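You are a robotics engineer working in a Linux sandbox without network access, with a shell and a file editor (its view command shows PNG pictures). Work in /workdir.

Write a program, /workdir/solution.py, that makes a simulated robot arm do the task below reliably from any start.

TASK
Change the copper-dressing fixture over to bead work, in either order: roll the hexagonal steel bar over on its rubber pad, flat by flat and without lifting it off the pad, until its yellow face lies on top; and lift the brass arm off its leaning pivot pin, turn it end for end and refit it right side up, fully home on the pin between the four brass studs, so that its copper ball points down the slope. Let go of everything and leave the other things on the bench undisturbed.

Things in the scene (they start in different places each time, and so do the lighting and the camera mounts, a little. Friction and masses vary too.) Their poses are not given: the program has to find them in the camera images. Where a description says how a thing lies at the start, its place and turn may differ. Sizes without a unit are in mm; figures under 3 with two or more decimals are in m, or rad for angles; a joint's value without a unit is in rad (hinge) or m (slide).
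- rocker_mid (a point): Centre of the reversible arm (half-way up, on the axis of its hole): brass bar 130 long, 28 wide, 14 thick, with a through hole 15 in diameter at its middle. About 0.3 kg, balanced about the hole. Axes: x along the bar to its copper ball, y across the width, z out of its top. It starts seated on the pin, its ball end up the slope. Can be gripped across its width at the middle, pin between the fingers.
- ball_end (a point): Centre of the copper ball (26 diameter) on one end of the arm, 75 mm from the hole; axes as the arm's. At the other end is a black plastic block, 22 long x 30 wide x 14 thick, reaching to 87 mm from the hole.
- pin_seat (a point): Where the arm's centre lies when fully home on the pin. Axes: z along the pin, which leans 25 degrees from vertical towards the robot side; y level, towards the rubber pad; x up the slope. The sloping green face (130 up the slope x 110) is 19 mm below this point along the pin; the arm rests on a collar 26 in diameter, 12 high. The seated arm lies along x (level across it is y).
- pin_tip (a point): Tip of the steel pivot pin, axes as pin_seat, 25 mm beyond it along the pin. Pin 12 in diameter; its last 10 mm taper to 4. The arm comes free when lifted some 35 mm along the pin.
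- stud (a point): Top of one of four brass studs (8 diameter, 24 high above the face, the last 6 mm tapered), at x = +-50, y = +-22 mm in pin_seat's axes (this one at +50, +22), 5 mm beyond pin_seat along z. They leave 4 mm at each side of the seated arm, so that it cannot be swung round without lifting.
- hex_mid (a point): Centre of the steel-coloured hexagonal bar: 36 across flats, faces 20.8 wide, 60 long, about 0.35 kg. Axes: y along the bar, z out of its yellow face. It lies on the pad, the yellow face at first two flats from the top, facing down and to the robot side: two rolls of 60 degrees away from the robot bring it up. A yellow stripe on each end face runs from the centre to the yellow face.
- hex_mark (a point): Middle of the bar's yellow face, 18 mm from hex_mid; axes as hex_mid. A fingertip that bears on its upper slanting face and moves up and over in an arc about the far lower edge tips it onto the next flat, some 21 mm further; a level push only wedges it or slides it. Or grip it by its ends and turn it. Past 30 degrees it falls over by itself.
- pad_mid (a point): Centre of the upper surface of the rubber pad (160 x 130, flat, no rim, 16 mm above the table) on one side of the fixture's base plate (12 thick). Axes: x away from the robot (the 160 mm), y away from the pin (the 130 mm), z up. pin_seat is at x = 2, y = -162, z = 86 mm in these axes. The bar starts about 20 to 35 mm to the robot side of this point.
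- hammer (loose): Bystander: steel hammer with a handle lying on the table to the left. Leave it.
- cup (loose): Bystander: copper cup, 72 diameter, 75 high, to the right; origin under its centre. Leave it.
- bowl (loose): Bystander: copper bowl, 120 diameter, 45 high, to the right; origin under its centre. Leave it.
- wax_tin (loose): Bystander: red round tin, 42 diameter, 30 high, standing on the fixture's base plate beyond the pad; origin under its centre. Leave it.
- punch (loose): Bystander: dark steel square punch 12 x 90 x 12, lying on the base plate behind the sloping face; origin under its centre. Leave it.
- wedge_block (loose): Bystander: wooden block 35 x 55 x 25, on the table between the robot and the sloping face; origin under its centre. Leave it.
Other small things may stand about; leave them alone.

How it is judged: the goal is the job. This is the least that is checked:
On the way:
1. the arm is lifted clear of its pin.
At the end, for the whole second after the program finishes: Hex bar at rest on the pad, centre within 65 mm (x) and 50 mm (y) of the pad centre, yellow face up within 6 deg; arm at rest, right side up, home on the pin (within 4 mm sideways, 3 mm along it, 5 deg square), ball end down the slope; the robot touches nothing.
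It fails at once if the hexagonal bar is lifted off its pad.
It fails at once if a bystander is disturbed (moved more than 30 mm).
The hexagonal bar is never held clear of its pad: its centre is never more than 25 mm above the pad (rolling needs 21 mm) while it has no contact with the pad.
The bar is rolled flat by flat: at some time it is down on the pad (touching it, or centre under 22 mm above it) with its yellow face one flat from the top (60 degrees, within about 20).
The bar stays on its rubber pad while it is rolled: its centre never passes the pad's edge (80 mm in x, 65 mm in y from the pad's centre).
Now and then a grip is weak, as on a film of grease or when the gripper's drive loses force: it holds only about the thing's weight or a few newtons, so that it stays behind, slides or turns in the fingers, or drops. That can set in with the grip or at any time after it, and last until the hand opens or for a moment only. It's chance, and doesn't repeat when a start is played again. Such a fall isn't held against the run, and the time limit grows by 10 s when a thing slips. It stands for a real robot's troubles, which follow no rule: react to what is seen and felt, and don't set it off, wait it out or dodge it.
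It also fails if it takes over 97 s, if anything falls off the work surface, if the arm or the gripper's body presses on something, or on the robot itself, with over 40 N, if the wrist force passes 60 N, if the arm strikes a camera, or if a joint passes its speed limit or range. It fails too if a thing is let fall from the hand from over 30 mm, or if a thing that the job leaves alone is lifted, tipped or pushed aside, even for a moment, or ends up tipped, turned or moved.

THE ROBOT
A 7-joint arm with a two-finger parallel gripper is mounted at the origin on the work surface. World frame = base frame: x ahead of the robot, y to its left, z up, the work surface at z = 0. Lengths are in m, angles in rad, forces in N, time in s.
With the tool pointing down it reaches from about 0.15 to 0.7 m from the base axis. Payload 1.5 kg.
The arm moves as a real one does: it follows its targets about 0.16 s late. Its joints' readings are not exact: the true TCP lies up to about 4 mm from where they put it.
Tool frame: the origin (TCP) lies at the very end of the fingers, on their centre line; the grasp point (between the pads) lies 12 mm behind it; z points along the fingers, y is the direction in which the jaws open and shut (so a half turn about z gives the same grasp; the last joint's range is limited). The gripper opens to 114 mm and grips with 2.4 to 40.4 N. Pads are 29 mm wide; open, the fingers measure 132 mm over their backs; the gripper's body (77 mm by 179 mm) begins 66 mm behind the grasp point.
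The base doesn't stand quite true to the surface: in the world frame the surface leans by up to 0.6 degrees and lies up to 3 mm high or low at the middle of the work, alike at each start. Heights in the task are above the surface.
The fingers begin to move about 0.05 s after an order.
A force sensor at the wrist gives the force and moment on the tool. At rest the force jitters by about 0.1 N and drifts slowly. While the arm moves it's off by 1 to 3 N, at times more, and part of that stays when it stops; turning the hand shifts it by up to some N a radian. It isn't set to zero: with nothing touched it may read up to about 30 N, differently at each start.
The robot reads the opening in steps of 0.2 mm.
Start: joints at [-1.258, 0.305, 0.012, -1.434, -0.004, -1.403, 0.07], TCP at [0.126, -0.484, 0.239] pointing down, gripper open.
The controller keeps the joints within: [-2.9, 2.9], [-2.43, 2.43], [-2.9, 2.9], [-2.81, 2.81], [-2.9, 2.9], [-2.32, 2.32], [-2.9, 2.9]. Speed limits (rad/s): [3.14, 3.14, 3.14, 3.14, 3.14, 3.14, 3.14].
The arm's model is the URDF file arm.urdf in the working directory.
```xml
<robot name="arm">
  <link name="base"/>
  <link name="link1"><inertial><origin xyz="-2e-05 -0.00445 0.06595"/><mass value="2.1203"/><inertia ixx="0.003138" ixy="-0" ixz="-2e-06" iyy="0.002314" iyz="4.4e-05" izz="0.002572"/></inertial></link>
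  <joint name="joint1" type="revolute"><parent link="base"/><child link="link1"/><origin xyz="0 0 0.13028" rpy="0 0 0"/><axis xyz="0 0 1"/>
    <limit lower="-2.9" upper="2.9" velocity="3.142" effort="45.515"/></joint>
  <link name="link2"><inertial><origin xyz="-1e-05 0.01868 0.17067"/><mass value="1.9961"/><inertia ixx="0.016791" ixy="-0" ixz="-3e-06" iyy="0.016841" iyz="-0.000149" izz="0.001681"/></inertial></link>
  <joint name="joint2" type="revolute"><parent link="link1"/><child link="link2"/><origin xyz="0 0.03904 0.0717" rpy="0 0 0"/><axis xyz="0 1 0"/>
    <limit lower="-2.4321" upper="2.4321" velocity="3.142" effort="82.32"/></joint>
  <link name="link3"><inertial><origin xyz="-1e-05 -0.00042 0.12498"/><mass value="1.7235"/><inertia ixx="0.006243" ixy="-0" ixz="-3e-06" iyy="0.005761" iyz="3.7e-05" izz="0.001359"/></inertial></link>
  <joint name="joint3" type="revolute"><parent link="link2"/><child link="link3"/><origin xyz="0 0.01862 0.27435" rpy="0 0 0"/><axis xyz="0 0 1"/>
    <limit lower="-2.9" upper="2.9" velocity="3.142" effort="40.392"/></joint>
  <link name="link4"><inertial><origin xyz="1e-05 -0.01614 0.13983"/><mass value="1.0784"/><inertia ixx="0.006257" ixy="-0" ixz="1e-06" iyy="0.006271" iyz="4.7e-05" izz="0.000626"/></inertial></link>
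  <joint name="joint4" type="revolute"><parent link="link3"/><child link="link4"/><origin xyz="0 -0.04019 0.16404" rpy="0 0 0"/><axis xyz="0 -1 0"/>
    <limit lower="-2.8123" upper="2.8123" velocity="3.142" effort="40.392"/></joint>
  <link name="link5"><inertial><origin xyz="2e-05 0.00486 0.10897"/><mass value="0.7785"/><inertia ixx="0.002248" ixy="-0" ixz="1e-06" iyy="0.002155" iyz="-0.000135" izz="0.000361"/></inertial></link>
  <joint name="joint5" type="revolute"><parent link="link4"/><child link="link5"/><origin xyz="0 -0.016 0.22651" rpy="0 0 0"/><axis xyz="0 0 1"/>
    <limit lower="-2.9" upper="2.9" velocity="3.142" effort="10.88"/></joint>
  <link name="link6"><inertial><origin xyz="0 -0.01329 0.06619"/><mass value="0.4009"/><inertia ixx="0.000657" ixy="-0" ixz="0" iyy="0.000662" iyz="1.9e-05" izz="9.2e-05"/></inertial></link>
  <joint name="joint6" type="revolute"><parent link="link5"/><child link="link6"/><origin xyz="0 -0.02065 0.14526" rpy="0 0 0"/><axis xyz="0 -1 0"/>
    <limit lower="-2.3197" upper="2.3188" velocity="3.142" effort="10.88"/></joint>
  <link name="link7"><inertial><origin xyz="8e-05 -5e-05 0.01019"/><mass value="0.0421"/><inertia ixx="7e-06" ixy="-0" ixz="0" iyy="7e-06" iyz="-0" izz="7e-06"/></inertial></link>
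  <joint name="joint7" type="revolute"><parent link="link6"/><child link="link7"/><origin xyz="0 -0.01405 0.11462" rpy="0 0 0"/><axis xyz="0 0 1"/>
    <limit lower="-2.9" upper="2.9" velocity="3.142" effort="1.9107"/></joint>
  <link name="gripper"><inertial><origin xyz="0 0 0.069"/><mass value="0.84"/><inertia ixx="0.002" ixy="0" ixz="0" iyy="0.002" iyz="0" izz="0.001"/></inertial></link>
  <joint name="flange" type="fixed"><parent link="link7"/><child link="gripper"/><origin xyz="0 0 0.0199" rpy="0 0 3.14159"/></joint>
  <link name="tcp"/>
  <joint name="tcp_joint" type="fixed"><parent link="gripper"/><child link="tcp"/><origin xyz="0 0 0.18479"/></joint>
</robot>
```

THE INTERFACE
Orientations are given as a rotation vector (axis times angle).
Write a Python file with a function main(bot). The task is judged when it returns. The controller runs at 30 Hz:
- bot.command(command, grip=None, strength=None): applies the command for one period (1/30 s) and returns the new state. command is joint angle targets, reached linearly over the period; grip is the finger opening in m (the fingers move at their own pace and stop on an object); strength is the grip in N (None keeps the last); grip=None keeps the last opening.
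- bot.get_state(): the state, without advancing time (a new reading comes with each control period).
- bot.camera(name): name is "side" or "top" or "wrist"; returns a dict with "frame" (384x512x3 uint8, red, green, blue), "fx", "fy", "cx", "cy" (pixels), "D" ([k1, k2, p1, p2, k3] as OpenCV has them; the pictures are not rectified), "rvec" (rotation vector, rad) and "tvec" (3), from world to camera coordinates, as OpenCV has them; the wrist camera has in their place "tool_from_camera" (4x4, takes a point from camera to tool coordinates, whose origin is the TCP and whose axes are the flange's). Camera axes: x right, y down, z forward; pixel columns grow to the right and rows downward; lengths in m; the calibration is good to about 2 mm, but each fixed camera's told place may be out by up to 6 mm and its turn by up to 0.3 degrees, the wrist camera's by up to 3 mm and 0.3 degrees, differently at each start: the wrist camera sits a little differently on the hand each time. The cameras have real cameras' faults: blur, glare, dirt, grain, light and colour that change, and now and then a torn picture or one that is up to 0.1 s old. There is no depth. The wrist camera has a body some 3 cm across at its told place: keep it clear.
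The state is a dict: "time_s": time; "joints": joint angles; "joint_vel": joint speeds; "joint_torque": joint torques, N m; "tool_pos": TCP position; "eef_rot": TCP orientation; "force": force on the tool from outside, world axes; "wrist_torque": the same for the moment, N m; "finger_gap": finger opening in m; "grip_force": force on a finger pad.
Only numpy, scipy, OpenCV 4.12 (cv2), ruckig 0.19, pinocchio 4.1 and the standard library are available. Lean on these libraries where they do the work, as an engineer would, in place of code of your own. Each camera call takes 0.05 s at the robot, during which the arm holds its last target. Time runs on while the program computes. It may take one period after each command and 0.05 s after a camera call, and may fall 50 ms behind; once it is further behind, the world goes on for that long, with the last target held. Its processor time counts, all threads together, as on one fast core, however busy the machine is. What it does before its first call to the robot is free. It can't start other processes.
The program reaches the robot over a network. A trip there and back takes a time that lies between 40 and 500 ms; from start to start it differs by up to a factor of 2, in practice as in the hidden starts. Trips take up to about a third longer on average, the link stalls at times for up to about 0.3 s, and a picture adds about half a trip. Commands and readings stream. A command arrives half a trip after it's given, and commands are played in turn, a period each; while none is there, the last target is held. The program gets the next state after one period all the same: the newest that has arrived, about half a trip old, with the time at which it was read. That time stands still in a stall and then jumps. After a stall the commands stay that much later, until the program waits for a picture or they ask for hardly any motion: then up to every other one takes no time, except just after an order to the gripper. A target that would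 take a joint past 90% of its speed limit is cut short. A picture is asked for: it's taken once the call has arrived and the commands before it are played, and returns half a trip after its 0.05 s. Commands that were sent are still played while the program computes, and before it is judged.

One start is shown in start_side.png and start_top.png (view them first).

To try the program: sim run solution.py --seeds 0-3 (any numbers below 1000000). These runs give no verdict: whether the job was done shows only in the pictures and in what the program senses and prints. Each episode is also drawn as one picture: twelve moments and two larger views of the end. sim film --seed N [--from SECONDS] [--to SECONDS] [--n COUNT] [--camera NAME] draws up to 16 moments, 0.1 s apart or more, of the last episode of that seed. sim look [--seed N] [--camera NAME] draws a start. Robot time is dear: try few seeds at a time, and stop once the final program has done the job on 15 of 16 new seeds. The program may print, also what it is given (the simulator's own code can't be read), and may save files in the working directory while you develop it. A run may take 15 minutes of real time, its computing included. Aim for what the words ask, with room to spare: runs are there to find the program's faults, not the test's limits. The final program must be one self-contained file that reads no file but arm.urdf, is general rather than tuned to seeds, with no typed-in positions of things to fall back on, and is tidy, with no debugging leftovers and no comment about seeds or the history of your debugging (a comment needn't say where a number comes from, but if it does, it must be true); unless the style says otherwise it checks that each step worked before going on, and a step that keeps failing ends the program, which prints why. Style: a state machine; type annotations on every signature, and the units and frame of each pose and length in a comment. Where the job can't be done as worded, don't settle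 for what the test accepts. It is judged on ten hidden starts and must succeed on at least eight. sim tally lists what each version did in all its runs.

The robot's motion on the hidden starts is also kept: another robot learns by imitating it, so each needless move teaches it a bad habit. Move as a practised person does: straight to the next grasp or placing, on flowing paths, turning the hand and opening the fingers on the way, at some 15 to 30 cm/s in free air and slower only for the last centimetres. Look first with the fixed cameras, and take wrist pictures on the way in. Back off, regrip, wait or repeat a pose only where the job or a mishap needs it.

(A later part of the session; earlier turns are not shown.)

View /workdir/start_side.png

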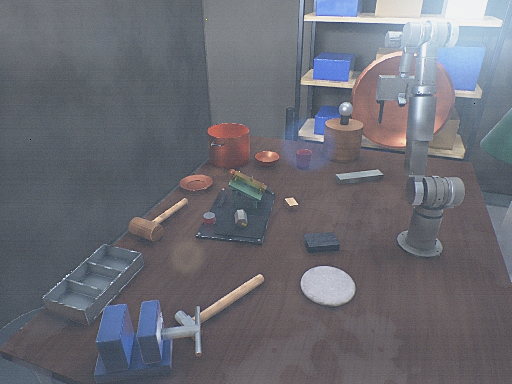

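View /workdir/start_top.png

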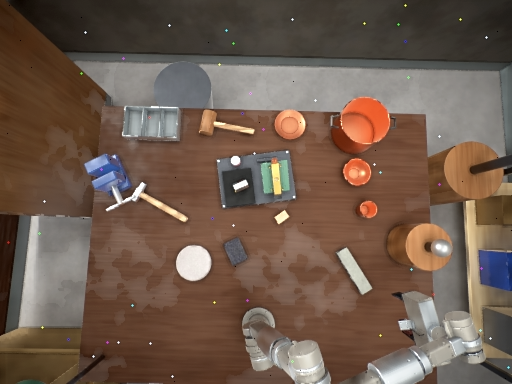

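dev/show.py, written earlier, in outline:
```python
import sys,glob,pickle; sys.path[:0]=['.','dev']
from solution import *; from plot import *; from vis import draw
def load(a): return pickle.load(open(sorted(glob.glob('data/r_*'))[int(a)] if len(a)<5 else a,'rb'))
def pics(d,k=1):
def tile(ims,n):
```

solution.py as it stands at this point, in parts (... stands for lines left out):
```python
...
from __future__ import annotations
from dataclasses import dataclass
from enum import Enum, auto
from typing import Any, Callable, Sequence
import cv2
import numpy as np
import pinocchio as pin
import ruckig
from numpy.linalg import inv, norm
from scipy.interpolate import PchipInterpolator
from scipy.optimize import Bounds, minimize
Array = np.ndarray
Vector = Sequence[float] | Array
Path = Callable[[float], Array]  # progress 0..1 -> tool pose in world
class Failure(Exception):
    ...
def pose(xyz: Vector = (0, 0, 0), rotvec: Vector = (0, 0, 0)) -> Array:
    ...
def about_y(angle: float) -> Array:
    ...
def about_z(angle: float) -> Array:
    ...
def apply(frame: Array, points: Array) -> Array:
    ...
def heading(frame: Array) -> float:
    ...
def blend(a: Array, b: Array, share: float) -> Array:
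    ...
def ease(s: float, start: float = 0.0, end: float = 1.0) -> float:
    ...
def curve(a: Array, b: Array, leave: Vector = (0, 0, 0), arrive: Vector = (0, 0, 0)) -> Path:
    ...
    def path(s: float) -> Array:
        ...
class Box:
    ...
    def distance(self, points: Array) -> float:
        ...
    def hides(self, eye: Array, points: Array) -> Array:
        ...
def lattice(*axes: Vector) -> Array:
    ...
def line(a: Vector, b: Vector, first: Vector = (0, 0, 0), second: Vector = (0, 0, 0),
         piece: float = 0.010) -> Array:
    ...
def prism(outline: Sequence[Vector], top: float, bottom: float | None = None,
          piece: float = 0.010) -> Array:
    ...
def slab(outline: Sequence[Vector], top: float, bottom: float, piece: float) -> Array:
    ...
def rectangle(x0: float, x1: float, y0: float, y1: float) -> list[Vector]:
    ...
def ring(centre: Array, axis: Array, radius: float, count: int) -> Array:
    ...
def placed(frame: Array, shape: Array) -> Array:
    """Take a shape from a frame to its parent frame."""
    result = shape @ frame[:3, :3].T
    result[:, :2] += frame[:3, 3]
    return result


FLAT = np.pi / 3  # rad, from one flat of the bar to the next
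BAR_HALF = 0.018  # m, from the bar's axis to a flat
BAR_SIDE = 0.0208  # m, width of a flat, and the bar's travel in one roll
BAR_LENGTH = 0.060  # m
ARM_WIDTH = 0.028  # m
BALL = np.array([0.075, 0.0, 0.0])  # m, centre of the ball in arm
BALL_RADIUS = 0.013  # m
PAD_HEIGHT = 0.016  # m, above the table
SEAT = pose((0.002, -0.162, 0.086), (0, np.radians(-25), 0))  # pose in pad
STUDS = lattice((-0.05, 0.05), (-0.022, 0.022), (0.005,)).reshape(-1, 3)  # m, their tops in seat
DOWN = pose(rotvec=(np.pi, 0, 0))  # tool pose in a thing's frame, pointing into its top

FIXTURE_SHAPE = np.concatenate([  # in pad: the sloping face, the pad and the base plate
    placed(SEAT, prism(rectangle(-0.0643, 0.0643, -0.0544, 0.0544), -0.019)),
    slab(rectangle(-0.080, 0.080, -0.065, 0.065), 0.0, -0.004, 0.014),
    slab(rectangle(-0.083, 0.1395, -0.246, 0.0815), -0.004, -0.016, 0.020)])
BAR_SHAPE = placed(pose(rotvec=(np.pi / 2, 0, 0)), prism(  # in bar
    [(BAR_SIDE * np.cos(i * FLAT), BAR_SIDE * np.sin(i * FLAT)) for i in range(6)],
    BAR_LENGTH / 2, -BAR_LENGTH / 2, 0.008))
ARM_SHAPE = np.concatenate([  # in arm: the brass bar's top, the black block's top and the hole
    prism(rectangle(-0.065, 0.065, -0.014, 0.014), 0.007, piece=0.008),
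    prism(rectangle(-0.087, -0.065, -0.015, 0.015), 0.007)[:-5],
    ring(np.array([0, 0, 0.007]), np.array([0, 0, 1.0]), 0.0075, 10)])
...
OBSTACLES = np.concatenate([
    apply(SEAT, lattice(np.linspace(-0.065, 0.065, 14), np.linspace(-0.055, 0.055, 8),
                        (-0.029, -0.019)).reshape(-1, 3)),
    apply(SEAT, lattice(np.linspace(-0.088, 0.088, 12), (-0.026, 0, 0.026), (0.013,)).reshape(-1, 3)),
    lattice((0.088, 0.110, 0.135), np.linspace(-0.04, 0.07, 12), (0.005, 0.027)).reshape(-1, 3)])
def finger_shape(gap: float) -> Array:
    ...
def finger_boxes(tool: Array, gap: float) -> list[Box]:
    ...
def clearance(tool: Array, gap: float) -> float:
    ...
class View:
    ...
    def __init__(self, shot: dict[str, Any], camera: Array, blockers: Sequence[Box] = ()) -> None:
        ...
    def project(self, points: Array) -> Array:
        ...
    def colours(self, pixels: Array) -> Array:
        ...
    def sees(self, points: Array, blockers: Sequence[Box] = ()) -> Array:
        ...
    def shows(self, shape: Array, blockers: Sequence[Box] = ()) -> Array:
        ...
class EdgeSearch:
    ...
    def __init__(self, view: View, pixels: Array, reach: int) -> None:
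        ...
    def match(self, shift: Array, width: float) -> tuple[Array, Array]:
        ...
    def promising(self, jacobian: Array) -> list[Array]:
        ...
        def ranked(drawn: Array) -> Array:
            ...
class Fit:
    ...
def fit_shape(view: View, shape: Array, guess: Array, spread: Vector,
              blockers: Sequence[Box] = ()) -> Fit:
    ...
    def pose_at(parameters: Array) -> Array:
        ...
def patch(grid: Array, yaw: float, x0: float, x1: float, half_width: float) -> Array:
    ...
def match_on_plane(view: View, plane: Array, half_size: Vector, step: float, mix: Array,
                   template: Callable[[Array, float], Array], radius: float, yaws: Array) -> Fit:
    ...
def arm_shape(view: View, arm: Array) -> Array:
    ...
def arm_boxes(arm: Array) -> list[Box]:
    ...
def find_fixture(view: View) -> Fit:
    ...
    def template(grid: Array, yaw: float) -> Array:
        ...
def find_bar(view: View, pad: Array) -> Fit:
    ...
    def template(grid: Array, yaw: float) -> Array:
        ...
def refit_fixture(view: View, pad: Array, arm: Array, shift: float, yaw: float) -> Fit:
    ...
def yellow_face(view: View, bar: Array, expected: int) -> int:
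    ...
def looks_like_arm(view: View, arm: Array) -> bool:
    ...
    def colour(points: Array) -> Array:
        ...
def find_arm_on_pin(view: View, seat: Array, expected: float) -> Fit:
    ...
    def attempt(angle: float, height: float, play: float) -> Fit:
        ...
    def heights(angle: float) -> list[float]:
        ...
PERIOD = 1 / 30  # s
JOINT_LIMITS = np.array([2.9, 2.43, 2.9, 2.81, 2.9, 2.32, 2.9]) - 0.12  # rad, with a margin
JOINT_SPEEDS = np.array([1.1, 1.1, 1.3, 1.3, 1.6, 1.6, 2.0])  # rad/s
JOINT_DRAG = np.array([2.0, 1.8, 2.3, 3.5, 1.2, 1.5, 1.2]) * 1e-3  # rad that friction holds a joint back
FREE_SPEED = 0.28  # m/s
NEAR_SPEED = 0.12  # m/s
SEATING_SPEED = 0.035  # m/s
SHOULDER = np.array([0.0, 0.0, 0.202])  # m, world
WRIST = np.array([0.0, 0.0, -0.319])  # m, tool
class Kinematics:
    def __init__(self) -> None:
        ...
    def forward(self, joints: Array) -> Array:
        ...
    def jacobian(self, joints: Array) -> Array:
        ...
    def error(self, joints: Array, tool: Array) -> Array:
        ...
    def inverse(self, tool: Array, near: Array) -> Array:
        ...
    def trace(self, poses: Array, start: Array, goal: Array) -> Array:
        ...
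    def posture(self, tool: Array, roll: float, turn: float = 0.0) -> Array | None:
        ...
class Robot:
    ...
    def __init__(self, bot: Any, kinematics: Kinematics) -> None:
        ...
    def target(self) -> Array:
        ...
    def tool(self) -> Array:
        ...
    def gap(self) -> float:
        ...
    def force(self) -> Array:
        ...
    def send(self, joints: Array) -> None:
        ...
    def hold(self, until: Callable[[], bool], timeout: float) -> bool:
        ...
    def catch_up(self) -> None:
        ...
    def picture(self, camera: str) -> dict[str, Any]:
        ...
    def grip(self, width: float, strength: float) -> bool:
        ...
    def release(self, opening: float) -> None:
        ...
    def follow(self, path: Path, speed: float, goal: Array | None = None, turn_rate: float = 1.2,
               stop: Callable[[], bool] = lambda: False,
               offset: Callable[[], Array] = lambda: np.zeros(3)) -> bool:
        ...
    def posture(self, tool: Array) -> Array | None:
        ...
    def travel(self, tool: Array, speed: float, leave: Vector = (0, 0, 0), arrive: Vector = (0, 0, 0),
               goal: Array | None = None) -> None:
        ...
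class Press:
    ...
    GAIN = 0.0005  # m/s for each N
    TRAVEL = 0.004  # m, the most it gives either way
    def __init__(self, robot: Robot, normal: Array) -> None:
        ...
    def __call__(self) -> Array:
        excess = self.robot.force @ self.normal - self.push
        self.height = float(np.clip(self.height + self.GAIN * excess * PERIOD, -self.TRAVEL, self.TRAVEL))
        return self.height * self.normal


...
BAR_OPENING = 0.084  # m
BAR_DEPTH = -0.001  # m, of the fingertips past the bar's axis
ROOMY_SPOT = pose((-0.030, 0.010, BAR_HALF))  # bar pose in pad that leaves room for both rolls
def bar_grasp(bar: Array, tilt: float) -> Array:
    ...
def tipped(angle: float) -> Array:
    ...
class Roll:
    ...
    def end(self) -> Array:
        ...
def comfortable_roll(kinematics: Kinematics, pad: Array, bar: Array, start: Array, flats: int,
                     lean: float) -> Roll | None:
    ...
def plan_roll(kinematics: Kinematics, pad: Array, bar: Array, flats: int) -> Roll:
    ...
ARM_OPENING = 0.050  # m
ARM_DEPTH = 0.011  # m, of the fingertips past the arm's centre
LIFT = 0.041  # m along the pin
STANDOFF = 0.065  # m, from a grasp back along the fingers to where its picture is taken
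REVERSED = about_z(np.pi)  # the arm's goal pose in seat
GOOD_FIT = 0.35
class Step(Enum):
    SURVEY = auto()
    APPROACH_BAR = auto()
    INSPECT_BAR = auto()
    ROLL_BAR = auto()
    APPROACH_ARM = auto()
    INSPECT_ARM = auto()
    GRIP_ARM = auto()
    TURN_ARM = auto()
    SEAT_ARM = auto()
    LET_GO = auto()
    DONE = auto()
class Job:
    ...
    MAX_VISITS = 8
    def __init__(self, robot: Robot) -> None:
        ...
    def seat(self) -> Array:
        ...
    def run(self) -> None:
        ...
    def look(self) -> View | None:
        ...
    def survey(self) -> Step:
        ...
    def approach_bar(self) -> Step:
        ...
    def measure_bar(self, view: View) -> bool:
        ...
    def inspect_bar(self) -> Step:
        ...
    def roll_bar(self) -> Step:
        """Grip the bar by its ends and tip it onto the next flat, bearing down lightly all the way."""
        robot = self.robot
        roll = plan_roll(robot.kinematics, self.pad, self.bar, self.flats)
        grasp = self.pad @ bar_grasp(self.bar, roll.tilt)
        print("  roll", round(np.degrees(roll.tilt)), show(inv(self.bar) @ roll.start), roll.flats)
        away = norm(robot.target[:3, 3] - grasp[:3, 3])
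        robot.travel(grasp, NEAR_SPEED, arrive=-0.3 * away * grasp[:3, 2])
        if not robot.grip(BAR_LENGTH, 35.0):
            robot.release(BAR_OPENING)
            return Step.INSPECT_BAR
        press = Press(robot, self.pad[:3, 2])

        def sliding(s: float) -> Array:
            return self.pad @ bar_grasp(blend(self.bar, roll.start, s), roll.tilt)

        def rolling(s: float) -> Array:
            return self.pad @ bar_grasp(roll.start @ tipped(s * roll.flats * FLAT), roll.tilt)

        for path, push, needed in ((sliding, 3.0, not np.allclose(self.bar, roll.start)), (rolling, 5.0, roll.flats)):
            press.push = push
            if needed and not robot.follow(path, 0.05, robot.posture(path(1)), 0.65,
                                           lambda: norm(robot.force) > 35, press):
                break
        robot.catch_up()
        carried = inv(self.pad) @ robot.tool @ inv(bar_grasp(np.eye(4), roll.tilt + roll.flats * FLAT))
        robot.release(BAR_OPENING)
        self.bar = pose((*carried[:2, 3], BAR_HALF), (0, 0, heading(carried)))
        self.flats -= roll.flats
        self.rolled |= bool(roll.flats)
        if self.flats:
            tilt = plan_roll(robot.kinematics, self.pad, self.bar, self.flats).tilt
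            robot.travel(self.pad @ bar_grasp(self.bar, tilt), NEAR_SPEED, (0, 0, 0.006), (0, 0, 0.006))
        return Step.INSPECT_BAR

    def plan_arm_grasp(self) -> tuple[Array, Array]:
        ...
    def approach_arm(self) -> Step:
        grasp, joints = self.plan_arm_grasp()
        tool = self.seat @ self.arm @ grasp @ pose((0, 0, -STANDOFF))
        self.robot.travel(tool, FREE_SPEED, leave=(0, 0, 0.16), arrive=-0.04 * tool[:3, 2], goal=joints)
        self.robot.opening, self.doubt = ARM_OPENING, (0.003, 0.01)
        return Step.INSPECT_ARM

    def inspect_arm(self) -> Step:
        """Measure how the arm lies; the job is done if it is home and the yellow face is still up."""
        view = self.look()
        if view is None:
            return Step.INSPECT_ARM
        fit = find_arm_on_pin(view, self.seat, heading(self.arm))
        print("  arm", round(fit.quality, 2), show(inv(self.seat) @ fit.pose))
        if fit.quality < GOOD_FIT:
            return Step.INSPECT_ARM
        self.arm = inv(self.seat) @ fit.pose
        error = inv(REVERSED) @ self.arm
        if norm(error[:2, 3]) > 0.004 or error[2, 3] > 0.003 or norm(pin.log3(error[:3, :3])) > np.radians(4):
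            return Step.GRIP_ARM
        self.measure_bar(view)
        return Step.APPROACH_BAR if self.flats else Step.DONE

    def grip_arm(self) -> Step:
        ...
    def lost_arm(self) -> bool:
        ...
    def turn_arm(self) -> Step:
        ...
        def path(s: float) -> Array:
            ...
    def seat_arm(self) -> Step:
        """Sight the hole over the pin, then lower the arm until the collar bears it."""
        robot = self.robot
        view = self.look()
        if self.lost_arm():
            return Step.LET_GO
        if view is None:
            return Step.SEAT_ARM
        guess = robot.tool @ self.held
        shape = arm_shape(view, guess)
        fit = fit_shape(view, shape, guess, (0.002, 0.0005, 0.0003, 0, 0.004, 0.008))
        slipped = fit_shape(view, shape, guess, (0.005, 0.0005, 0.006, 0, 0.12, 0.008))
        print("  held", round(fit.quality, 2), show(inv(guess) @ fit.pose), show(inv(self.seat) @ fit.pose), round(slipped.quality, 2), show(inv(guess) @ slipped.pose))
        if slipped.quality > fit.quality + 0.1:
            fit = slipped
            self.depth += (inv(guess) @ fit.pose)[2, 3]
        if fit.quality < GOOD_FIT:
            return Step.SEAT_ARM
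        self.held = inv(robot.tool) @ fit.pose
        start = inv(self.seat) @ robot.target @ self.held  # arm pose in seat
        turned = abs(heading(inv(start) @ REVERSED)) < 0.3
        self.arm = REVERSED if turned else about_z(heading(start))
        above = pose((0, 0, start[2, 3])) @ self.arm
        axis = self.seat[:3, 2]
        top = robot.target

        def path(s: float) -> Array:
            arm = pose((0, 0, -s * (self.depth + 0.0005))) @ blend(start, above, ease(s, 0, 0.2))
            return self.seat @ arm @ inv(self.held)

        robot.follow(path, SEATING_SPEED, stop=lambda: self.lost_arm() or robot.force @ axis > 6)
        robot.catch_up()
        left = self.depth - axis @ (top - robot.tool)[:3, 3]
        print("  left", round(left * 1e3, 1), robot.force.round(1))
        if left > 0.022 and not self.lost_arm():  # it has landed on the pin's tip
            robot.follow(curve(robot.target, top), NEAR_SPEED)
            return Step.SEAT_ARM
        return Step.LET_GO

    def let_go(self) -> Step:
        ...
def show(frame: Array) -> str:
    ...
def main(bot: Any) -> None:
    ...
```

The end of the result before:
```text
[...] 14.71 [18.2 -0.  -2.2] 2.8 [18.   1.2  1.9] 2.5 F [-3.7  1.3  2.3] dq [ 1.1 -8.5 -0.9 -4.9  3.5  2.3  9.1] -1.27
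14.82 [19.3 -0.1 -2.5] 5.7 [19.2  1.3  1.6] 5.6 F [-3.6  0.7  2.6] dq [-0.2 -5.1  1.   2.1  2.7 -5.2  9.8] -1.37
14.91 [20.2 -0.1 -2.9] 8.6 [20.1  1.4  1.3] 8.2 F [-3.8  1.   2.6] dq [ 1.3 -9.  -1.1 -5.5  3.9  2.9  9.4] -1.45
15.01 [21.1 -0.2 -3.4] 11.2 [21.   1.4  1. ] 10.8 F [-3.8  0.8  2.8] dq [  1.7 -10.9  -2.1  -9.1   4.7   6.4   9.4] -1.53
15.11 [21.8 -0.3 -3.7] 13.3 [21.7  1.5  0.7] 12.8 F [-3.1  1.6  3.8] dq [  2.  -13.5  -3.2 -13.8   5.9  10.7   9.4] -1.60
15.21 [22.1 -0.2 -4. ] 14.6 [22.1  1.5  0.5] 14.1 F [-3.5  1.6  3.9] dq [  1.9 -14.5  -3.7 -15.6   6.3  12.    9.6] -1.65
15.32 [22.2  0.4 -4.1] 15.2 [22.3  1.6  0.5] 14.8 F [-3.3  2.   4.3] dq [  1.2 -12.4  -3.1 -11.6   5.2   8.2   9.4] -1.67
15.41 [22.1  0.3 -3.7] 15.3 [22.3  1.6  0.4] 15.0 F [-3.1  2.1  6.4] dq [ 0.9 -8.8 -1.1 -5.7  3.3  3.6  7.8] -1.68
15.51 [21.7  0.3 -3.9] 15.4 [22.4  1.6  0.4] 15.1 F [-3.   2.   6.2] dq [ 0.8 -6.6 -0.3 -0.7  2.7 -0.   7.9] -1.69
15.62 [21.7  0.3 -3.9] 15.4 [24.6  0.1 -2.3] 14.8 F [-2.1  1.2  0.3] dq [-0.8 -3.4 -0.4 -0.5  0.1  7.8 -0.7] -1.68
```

```bash
cd /workdir; python - <<'E'
s=open('solution.py').read()
def rep(a,b):
    global s
    assert a in s,a
    s=s.replace(a,b)
rep("excess = self.robot.force @ self.normal - self.push","excess = min(self.robot.force @ self.normal - self.push, 2.5)  # N; yielding fast would lift")
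rep("rectangle(-0.0643, 0.0643, -0.0544, 0.0544)","rectangle(-0.0635, 0.0650, -0.0542, 0.0546)")
rep("""        robot.catch_up()
        carried""","""        robot.catch_up()
        robot.hold(lambda: norm((robot.tool - robot.target)[:2, 3]) < 0.004, 0.8)
        carried""")
rep("if norm(error[:2, 3]) > 0.004 or error[2, 3] > 0.003 or norm","if error[2, 3] > 0.005 or norm")
rep("self.robot.opening, self.doubt = ARM_OPENING, (0.003, 0.01)","self.robot.opening, self.doubt = ARM_OPENING, np.maximum(self.doubt, (0.003, 0.01))")
open('solution.py','w').write(s)
E
cat > dev/drop.py <<'E'
exec(open('dev/logrun.py').read().replace('def main(','def main0('))
import os
PHI=float(open('dev/phi').read())
osurvey=mod.Job.survey
def survey(self):
    r=osurvey(self); self.flats=0; self.robot.opening=.05
    return mod.Step.APPROACH_ARM if r is mod.Step.APPROACH_BAR else r
mod.Job.survey=survey
class Drop:
    def __init__(s,b): s.b=b; s.q0=None; s.n=0; s.get_state=b.get_state; s.camera=b.camera
    def command(s,q,grip,strength):
        if s.q0 is None and grip<.02: s.q0=q[6]
        if s.q0 is not None and (s.n or abs(q[6]-s.q0)>PHI) and s.n<9: s.n+=1; grip=.0292
        return s.b.command(q,grip=grip,strength=strength)
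def main(bot): main0(bot,Drop)
E
for c in "0.3 4" "1.0 5" "2.3 6" "3.12 7"; do set -- $c; echo $1 > dev/phi; timeout 900 sim run dev/drop.py --seeds $2 | grep -v fixture; done
```

```text
seed 4: ran (13.16 s, 0.16 s of it while the program computed)
  peaks (forces smoothed over 0.04 s; joint_speed as a share of its limit): {'wrist_N': 18.35, 'joint_speed': 0.69}
  printed:
      0.0 s  SURVEY
      top 0.87 0.92 0.97 [614.9  70.7  16. ] [ 0.  -0.  -9.1] [10. 10. 18.] [ 0.  0. 12.] [ 0.4 -1.4  2.2] [ 0.   0.  -0.1]
      0.5 s  APPROACH_ARM
      3.5 s  INSPECT_ARM
      arm 0.9 [-1.8  0.1 -0.1] [ 0.  -0.   0.2]
      3.9 s  GRIP_ARM
      5.6 s  TURN_ARM
      7.9 s  SEAT_ARM
      held 0.47 [-3.   0.2 -0.1] [-0.   0.   0.1] [-0.4  4.8 39.7] [ -0.3  -1.2 179.9] 0.66 [-3.1  0.1 -4.6] [ 0.  -3.3  0.4]
      left 1.7 [-14.7   1.4  14.2]
     10.3 s  LET_GO
     11.4 s  INSPECT_ARM
      arm 0.77 [-4.2  0.1  1.9] [ 2.000e-01 -1.000e-01 -1.774e+02]
      bar 0.54 [ 7.1 11.9 18.1] [-0.   0.  12.4] [-2.4  2.5  0.1] [0.  0.  0.4]
    Done: the yellow face is up and the arm is home with its ball down the slope.
    data/r_225960812.pkl
seed 4 drawn, picture: /workdir/pics/film_12_4.png
1 run
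seed 5: ran (12.83 s, 0.09 s of it while the program computed)
  peaks (forces smoothed over 0.04 s; joint_speed as a share of its limit): {'wrist_N': 34.95, 'joint_speed': 0.78}
  printed:
      0.0 s  SURVEY
      top 0.87 0.87 0.95 [599.6 218.1  16. ] [ 0.  -0.  -5.2] [-8. 20. 18.] [ 0. -0. -9.] [ 0.8 -2.8  1.3] [0.1 0.1 0.1]
      0.5 s  APPROACH_ARM
      3.9 s  INSPECT_ARM
      arm 0.76 [-1.9  0.3  0.2] [ 0.  -0.1 -0. ]
      4.3 s  GRIP_ARM
      5.9 s  TURN_ARM
      8.3 s  SEAT_ARM
      held 0.21 [-2.4 -0.1 -0. ] [-0.  -0.   0.1] [ -3.3 -26.8  42.1] [  2.2   2.5 177.2] 0.35 [ 1.5 -0.2 -5.8] [-0.  -1.   0.1]
      left 5.3 [-10.   -1.1  14.4]
     11.1 s  LET_GO
    Stopped: the hand met something on its way.
    data/r_225989220.pkl
seed 5 drawn, picture: /workdir/pics/film_13_5.png
1 run
seed 6: ran (13.9 s, 0.13 s of it while the program computed)
  peaks (forces smoothed over 0.04 s; joint_speed as a share of its limit): {'wrist_N': 27.87, 'joint_speed': 0.67}
  printed:
      0.0 s  SURVEY
      top 0.86 0.92 0.98 [543.5 164.4  16. ] [ 0.  -0.  -3.5] [28. 14. 18.] [ 0. -0.  0.] [ 1.2  0.1 -1.4] [-0.  0. -0.]
      0.6 s  APPROACH_ARM
      3.7 s  INSPECT_ARM
      arm 0.83 [-1.5  0.4  0.1] [ 0.  -0.1  0. ]
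      4.4 s  GRIP_ARM
      6.0 s  TURN_ARM
      8.4 s  SEAT_ARM
      held 0.34 [2.5 0.5 0.1] [-0.   0.  -0.3] [-3.4 -9.6 39.3] [ -0.    0.9 178.7] 0.49 [ 5.9  0.5 -4.2] [-0.   2.8  0.4]
      left 4.3 [-14.2  -0.8  17.7]
     10.8 s  LET_GO
     12.0 s  INSPECT_ARM
      arm 0.78 [-0.2  0.4 -0.1] [-2.000e-01 -1.000e-01 -1.762e+02]
      bar 0.55 [34.9 12.4 17.9] [-0.  -0.  -0.6] [ 6.9 -1.6 -0.1] [-0.  -0.  -0.6]
    Done: the yellow face is up and the arm is home with its ball down the slope.
    data/r_226016808.pkl
seed 6 drawn, picture: /workdir/pics/film_14_6.png
1 run
seed 7: ran (19.68 s, 0.46 s of it while the program computed)
  peaks (forces smoothed over 0.04 s; joint_speed as a share of its limit): {'wrist_N': 33.62, 'joint_speed': 0.65}
  printed:
      0.0 s  SURVEY
      top 0.87 0.92 0.89 [540.4 251.5  16. ] [ 0.  -0.  -5.5] [  0. -12.  18.] [  0.  -0. -24.] [-0.3 -0.1 -0.1] [-0. -0. -0.]
      0.6 s  APPROACH_ARM
      4.1 s  INSPECT_ARM
      arm 0.85 [-1.1  0.5  1.2] [0.  0.1 0. ]
      4.6 s  GRIP_ARM
      6.2 s  TURN_ARM
      8.6 s  SEAT_ARM
      held 0.21 [-1.4 -0.7 -0. ] [-0.   0.  -0.4] [-0.5 -2.5 37.9] [  0.3   0.8 179.2] 0.34 [ 2.3 -0.5 -6.3] [-0.  15.7 -0.7]
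      9.2 s  SEAT_ARM
      held 0.24 [-1.4 -0.6 -0. ] [ 0.  -0.  -0.4] [-0.2 -3.8 37.8] [-1.000e-01  7.000e-01  1.795e+02] 0.32 [ 1.1 -0.4 -5.4] [ 0.  15.9 -0.6]
      9.5 s  SEAT_ARM
      held 0.24 [ 0.7 -0.5  0. ] [-0.  -0.  -0.4] [-0.5 -3.  38.6] [-1.000e-01  7.000e-01  1.795e+02] 0.33 [ 1.1 -0.4 -5.9] [-0.  14.7 -0.7]
      9.8 s  SEAT_ARM
      held 0.26 [ 0.9 -0.7  0. ] [-0.   0.  -0.6] [-0.5 -2.5 38.7] [ -0.2   0.7 179.3] 0.34 [ 1.1 -0.4 -5.8] [-0.  14.2 -0.7]
     10.1 s  SEAT_ARM
      held 0.25 [ 0.9 -0.6  0. ] [-0.  -0.  -0.3] [-0.6 -2.4 38.7] [ -0.3   0.6 179.5] 0.36 [ 1.2 -0.4 -5.7] [ 0.  14.6 -0.7]
      left 28.7 [-7.1 -0.2 14.3]
     12.5 s  SEAT_ARM
      held 0.4 [3.2 0.6 0.1] [-0.  -0.   0.4] [-2.3 -1.5 32.3] [-23.4   0.6 178. ] 0.47 [4.6 0.1 3. ] [ 0.  -1.9 -0.1]
      left 21.9 [-16.   -0.2  31. ]
     14.4 s  LET_GO
     15.5 s  INSPECT_ARM
      arm 0.0 [-1.1 -1.4  0.1] [  -0.    0. -180.]
     16.0 s  INSPECT_ARM
      arm 0.0 [-1.7 -1.2  0.3] [-1.0e-01 -0.0e+00 -1.8e+02]
     16.4 s  INSPECT_ARM
      arm 0.0 [-0.7 -1.3  0.1] [  0.  -0. 180.]
     16.8 s  INSPECT_ARM
      arm 0.0 [-1.7 -1.2  0.3] [ 1.0e-01 -0.0e+00  1.8e+02]
     17.1 s  INSPECT_ARM
      arm 0.0 [-2.4 -0.9  0. ] [  0.    0.  179.7]
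     17.5 s  INSPECT_ARM
      arm 0.0 [-2.  -1.1  0.2] [  0.    0.  179.9]
     17.9 s  INSPECT_ARM
      arm 0.0 [-2.  -1.1  0.1] [  0.    0.  179.9]
    Stopped: INSPECT_ARM was tried 8 times without getting on.
    data/r_226058028.pkl
seed 7 drawn, picture: /workdir/pics/film_15_7.png
1 run
```

```bash
cd /workdir; python - <<'E'
import sys; sys.path.insert(0,'dev')
from show import *
ds=[load(a) for a in ('-4','-3','-2','-1')]; P=[pics(d) for d in ds]
cv2.imwrite('pics/z.png',tile([P[0][3],P[0][4],P[1][3],P[2][3],P[2][4],P[3][3],P[3][8],P[3][9]],3)); cv2.imwrite('pics/c.png',np.vstack([c for d in ds for c in (curves(d)[0],curves(d)[2])]))
E
sim film --seed 7 --from 7.5 --to 17 --n 12 --camera wrist
```

View /workdir/pics/z.png

View /workdir/pics/c.png

```text
picture: /workdir/pics/part_0_7.png
```

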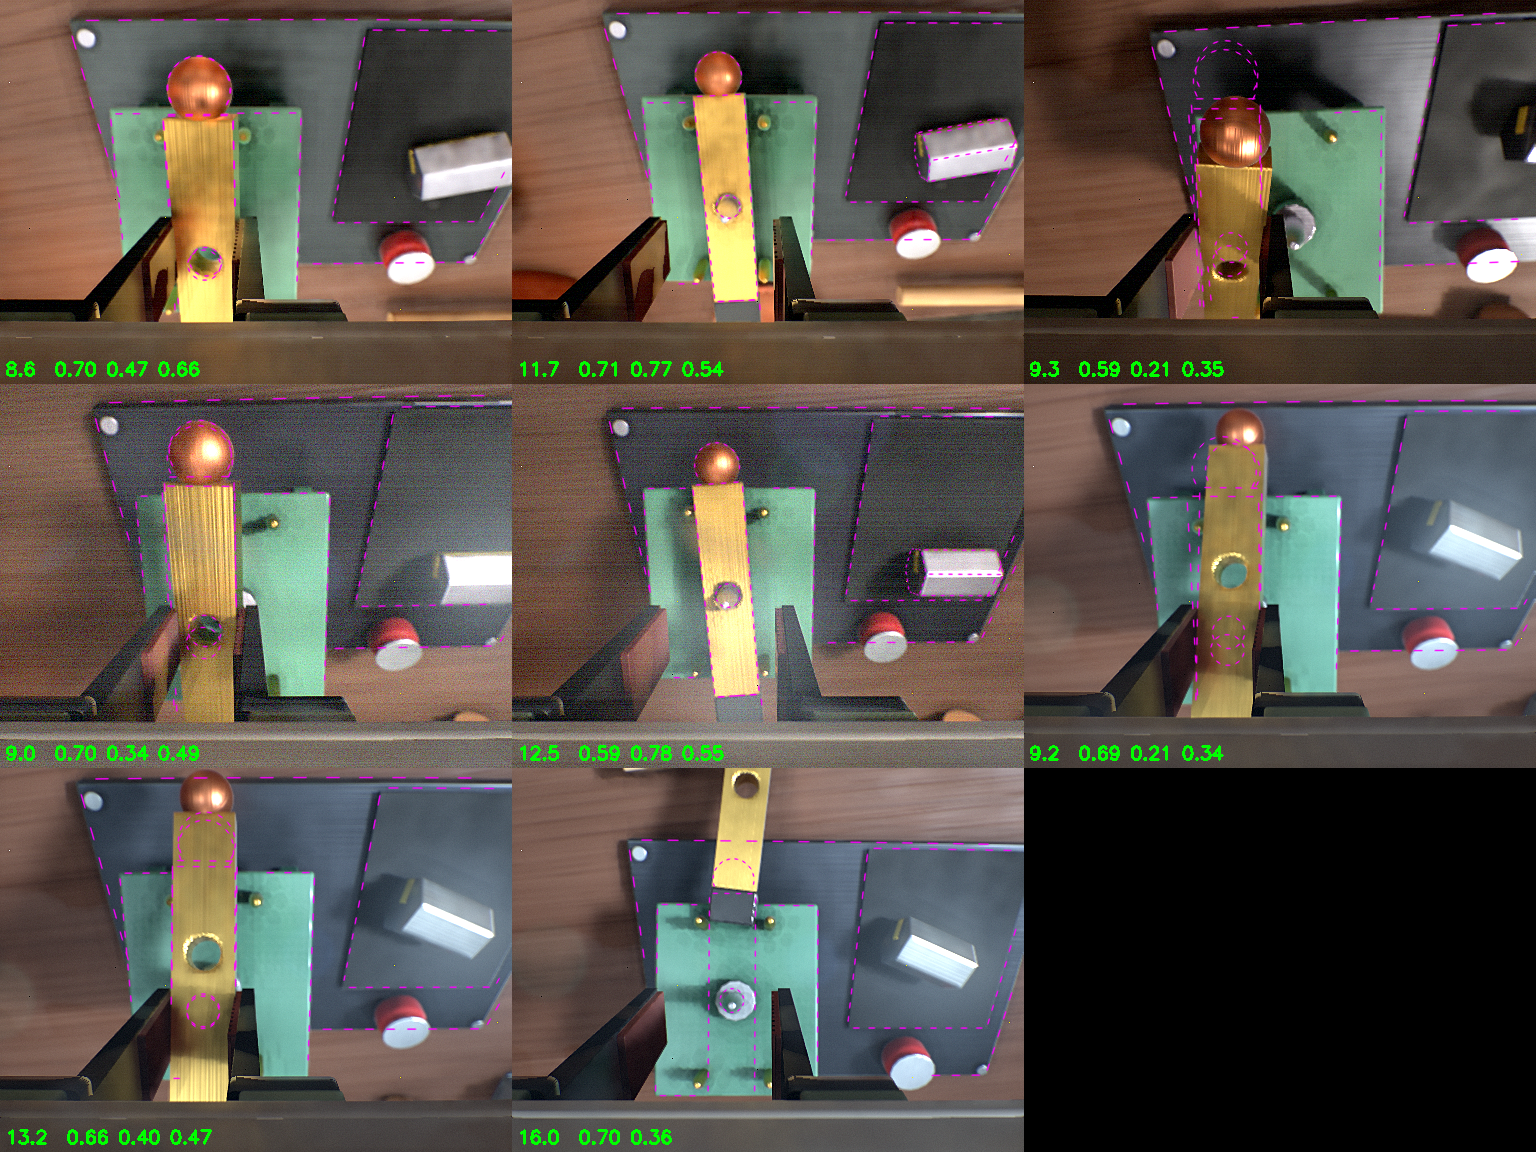

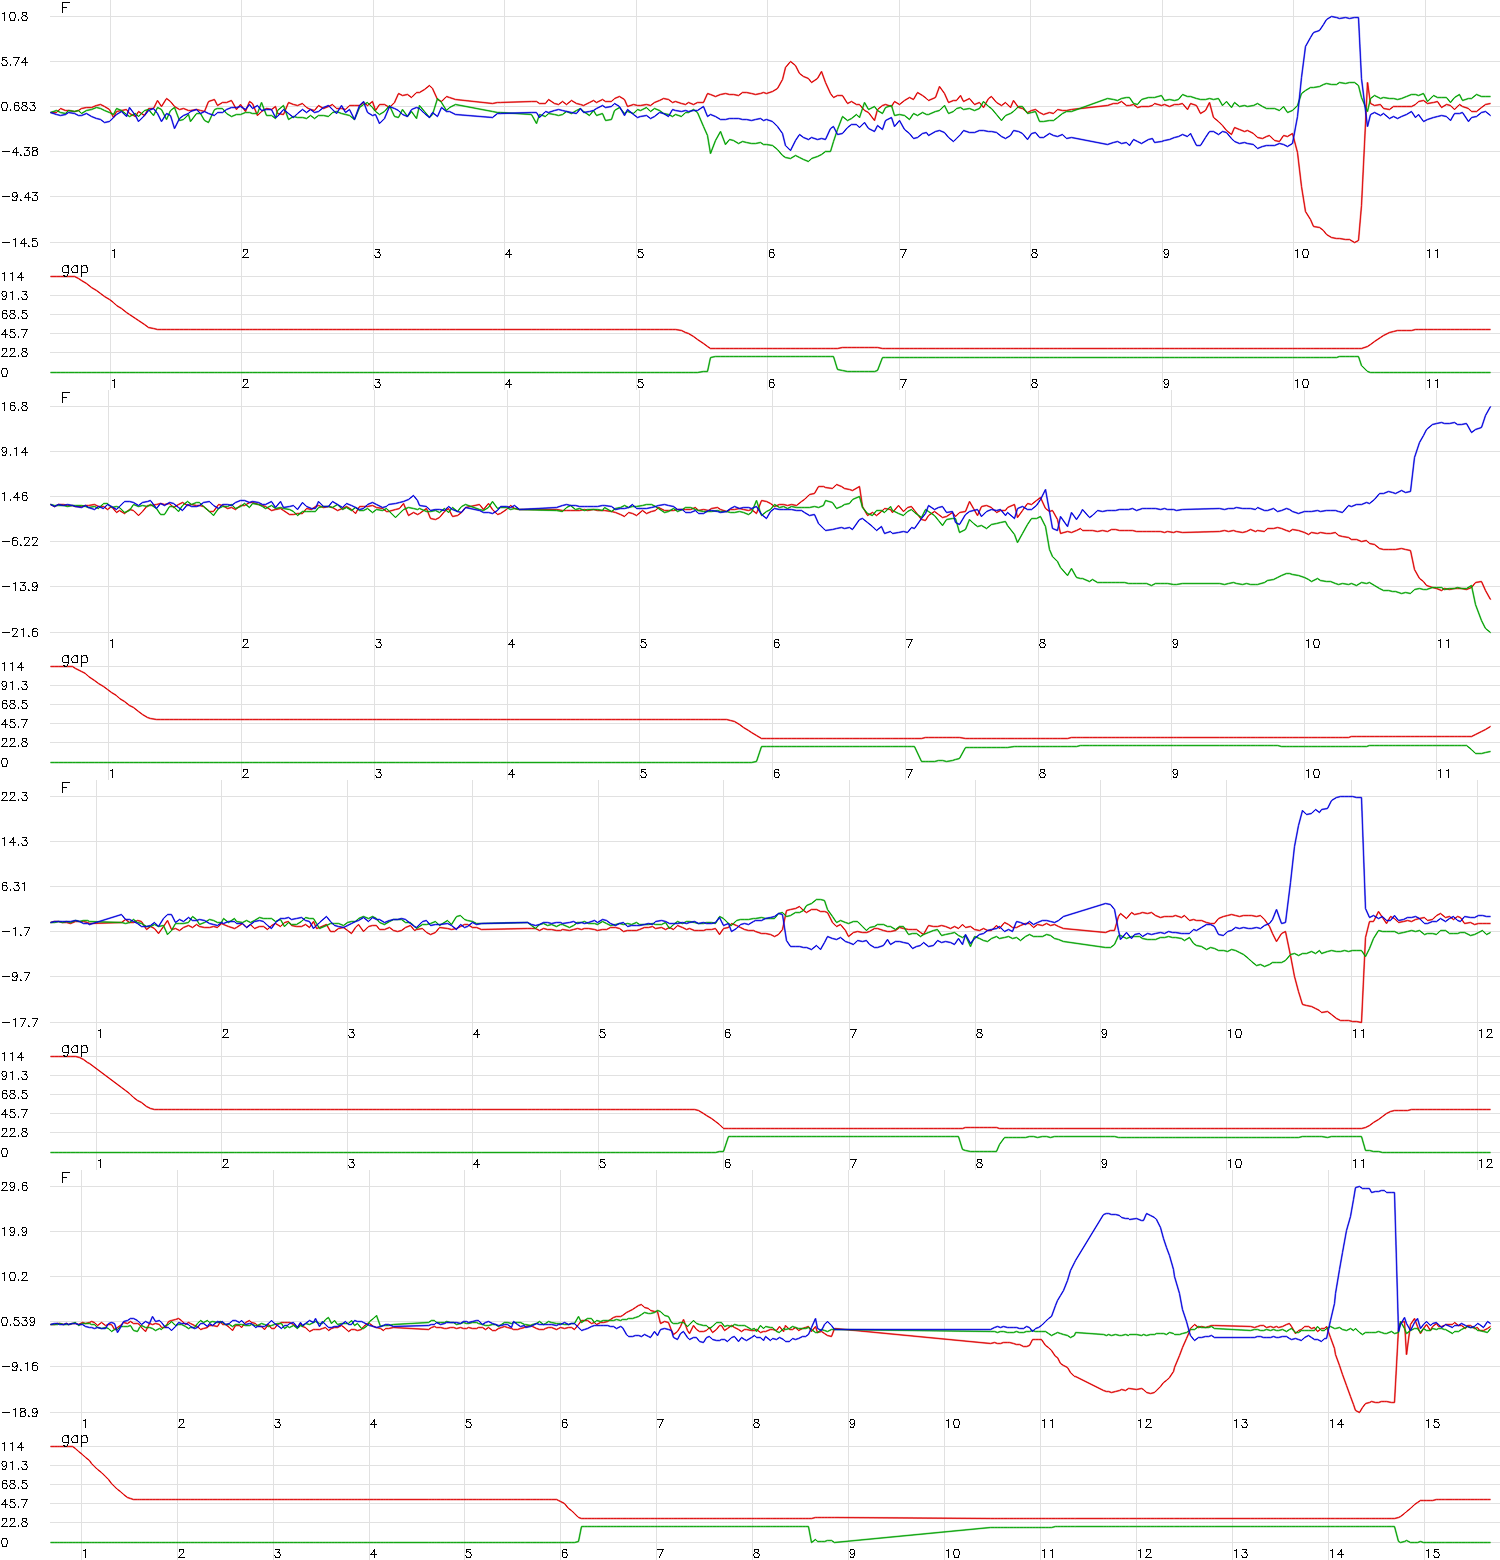

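```bash
cd /workdir; python - <<'E'
import sys; sys.path.insert(0,'dev')
from show import *
for a in range(-8,0):
    d=load(str(a)); L=d['log']; i=[k for k,l in enumerate(L) if l[1]<.02 and l[2]['grip_force']>5][0]
    c=[c for c in d['pics'] if c['state']['time_s']<L[i][2]['time_s']][-1]; j=max(k for k,l in enumerate(L) if l[2]['time_s']<c['state']['time_s'])
    print(show(inv(K.forward(L[j][0]))@K.forward(c['state']['joints'])),'|',show(inv(K.forward(L[i-2][0]))@K.forward(L[i][2]['joints'])),'|',[show(inv(K.forward(L[k-10][0]))@K.forward(L[k][2]['joints']))[:17] for k in (i+25,i+40,i+70)])
E
```

```text
[ 1.1 -1.2 -1.8] [ 0.1  0.1 -0.2] | [-0.6 -0.6  0. ] [ 0.  -0.1 -0. ] | ['[ 0.2  0.4 -4.8] ', '[-0.3  0.7  1. ] ', '[ 0.9 -0.2  0.7] ']
[ 0.7  0.1 -1.5] [-0.   0.1  0. ] | [-0.1 -0.5 -0.1] [ 0. -0. -0.] | ['[ 0.  -0.   0.8] ', '[-0.2 -0.2  0.6] ', '[0.2 0.2 0.5] [0.']
[ 0.3 -0.6 -0.7] [ 0.1  0.  -0.1] | [ 0.1 -0.6 -0.2] [0.1 0.  0.1] | ['[-1.  -1.9  1.8] ', '[-1.2  1.7  1.2] ', '[2.1 0.1 0.9] [-0']
[ 0.4 -0.6 -0.9] [ 0.1  0.  -0. ] | [-1.2 -0.1  0.2] [ 0.  -0.1  0.1] | ['[-0.2 -0.1 -1.9] ', '[-0.7  0.6  0.9] ', '[0.5 0.1 0.1] [-0']
[ 0.4  0.4 -1.1] [-0.1  0.   0.1] | [ 0.4  2.3 -0.2] [-0.2  0.   0.3] | ['[-1.7  1.9 11.6] ', '[ 1.5 -5.3  3.7] ', '[3.4 1.4 3.5] [-0']
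[ 0.2  1.9 -0.5] [-0.1 -0.   0.2] | [ 0.2 -1.3 -0.2] [ 0.1  0.1 -0. ] | ['[-4.1  2.1 -3. ] ', '[-5.6 -0.4  0.7] ', '[  2.2 -21.8   0.']
[ 0.3  3.  -0.6] [-0.2  0.   0.3] | [ 0.  -3.  -0.1] [ 0.2  0.  -0.2] | ['[-4.   0.1  1.2] ', '[-10.    0.3   1.', '[ 1.4 -9.5  0.2] ']
[ 0.6  2.3 -0.6] [-0.1  0.   0.2] | [ 0.2 -2.1 -0.3] [ 0.2  0.1 -0.1] | ['[-2.5  1.   3.6] ', '[-8.4 -0.4  2.7] ', '[ 4.2 -6.7  2.7] ']
```

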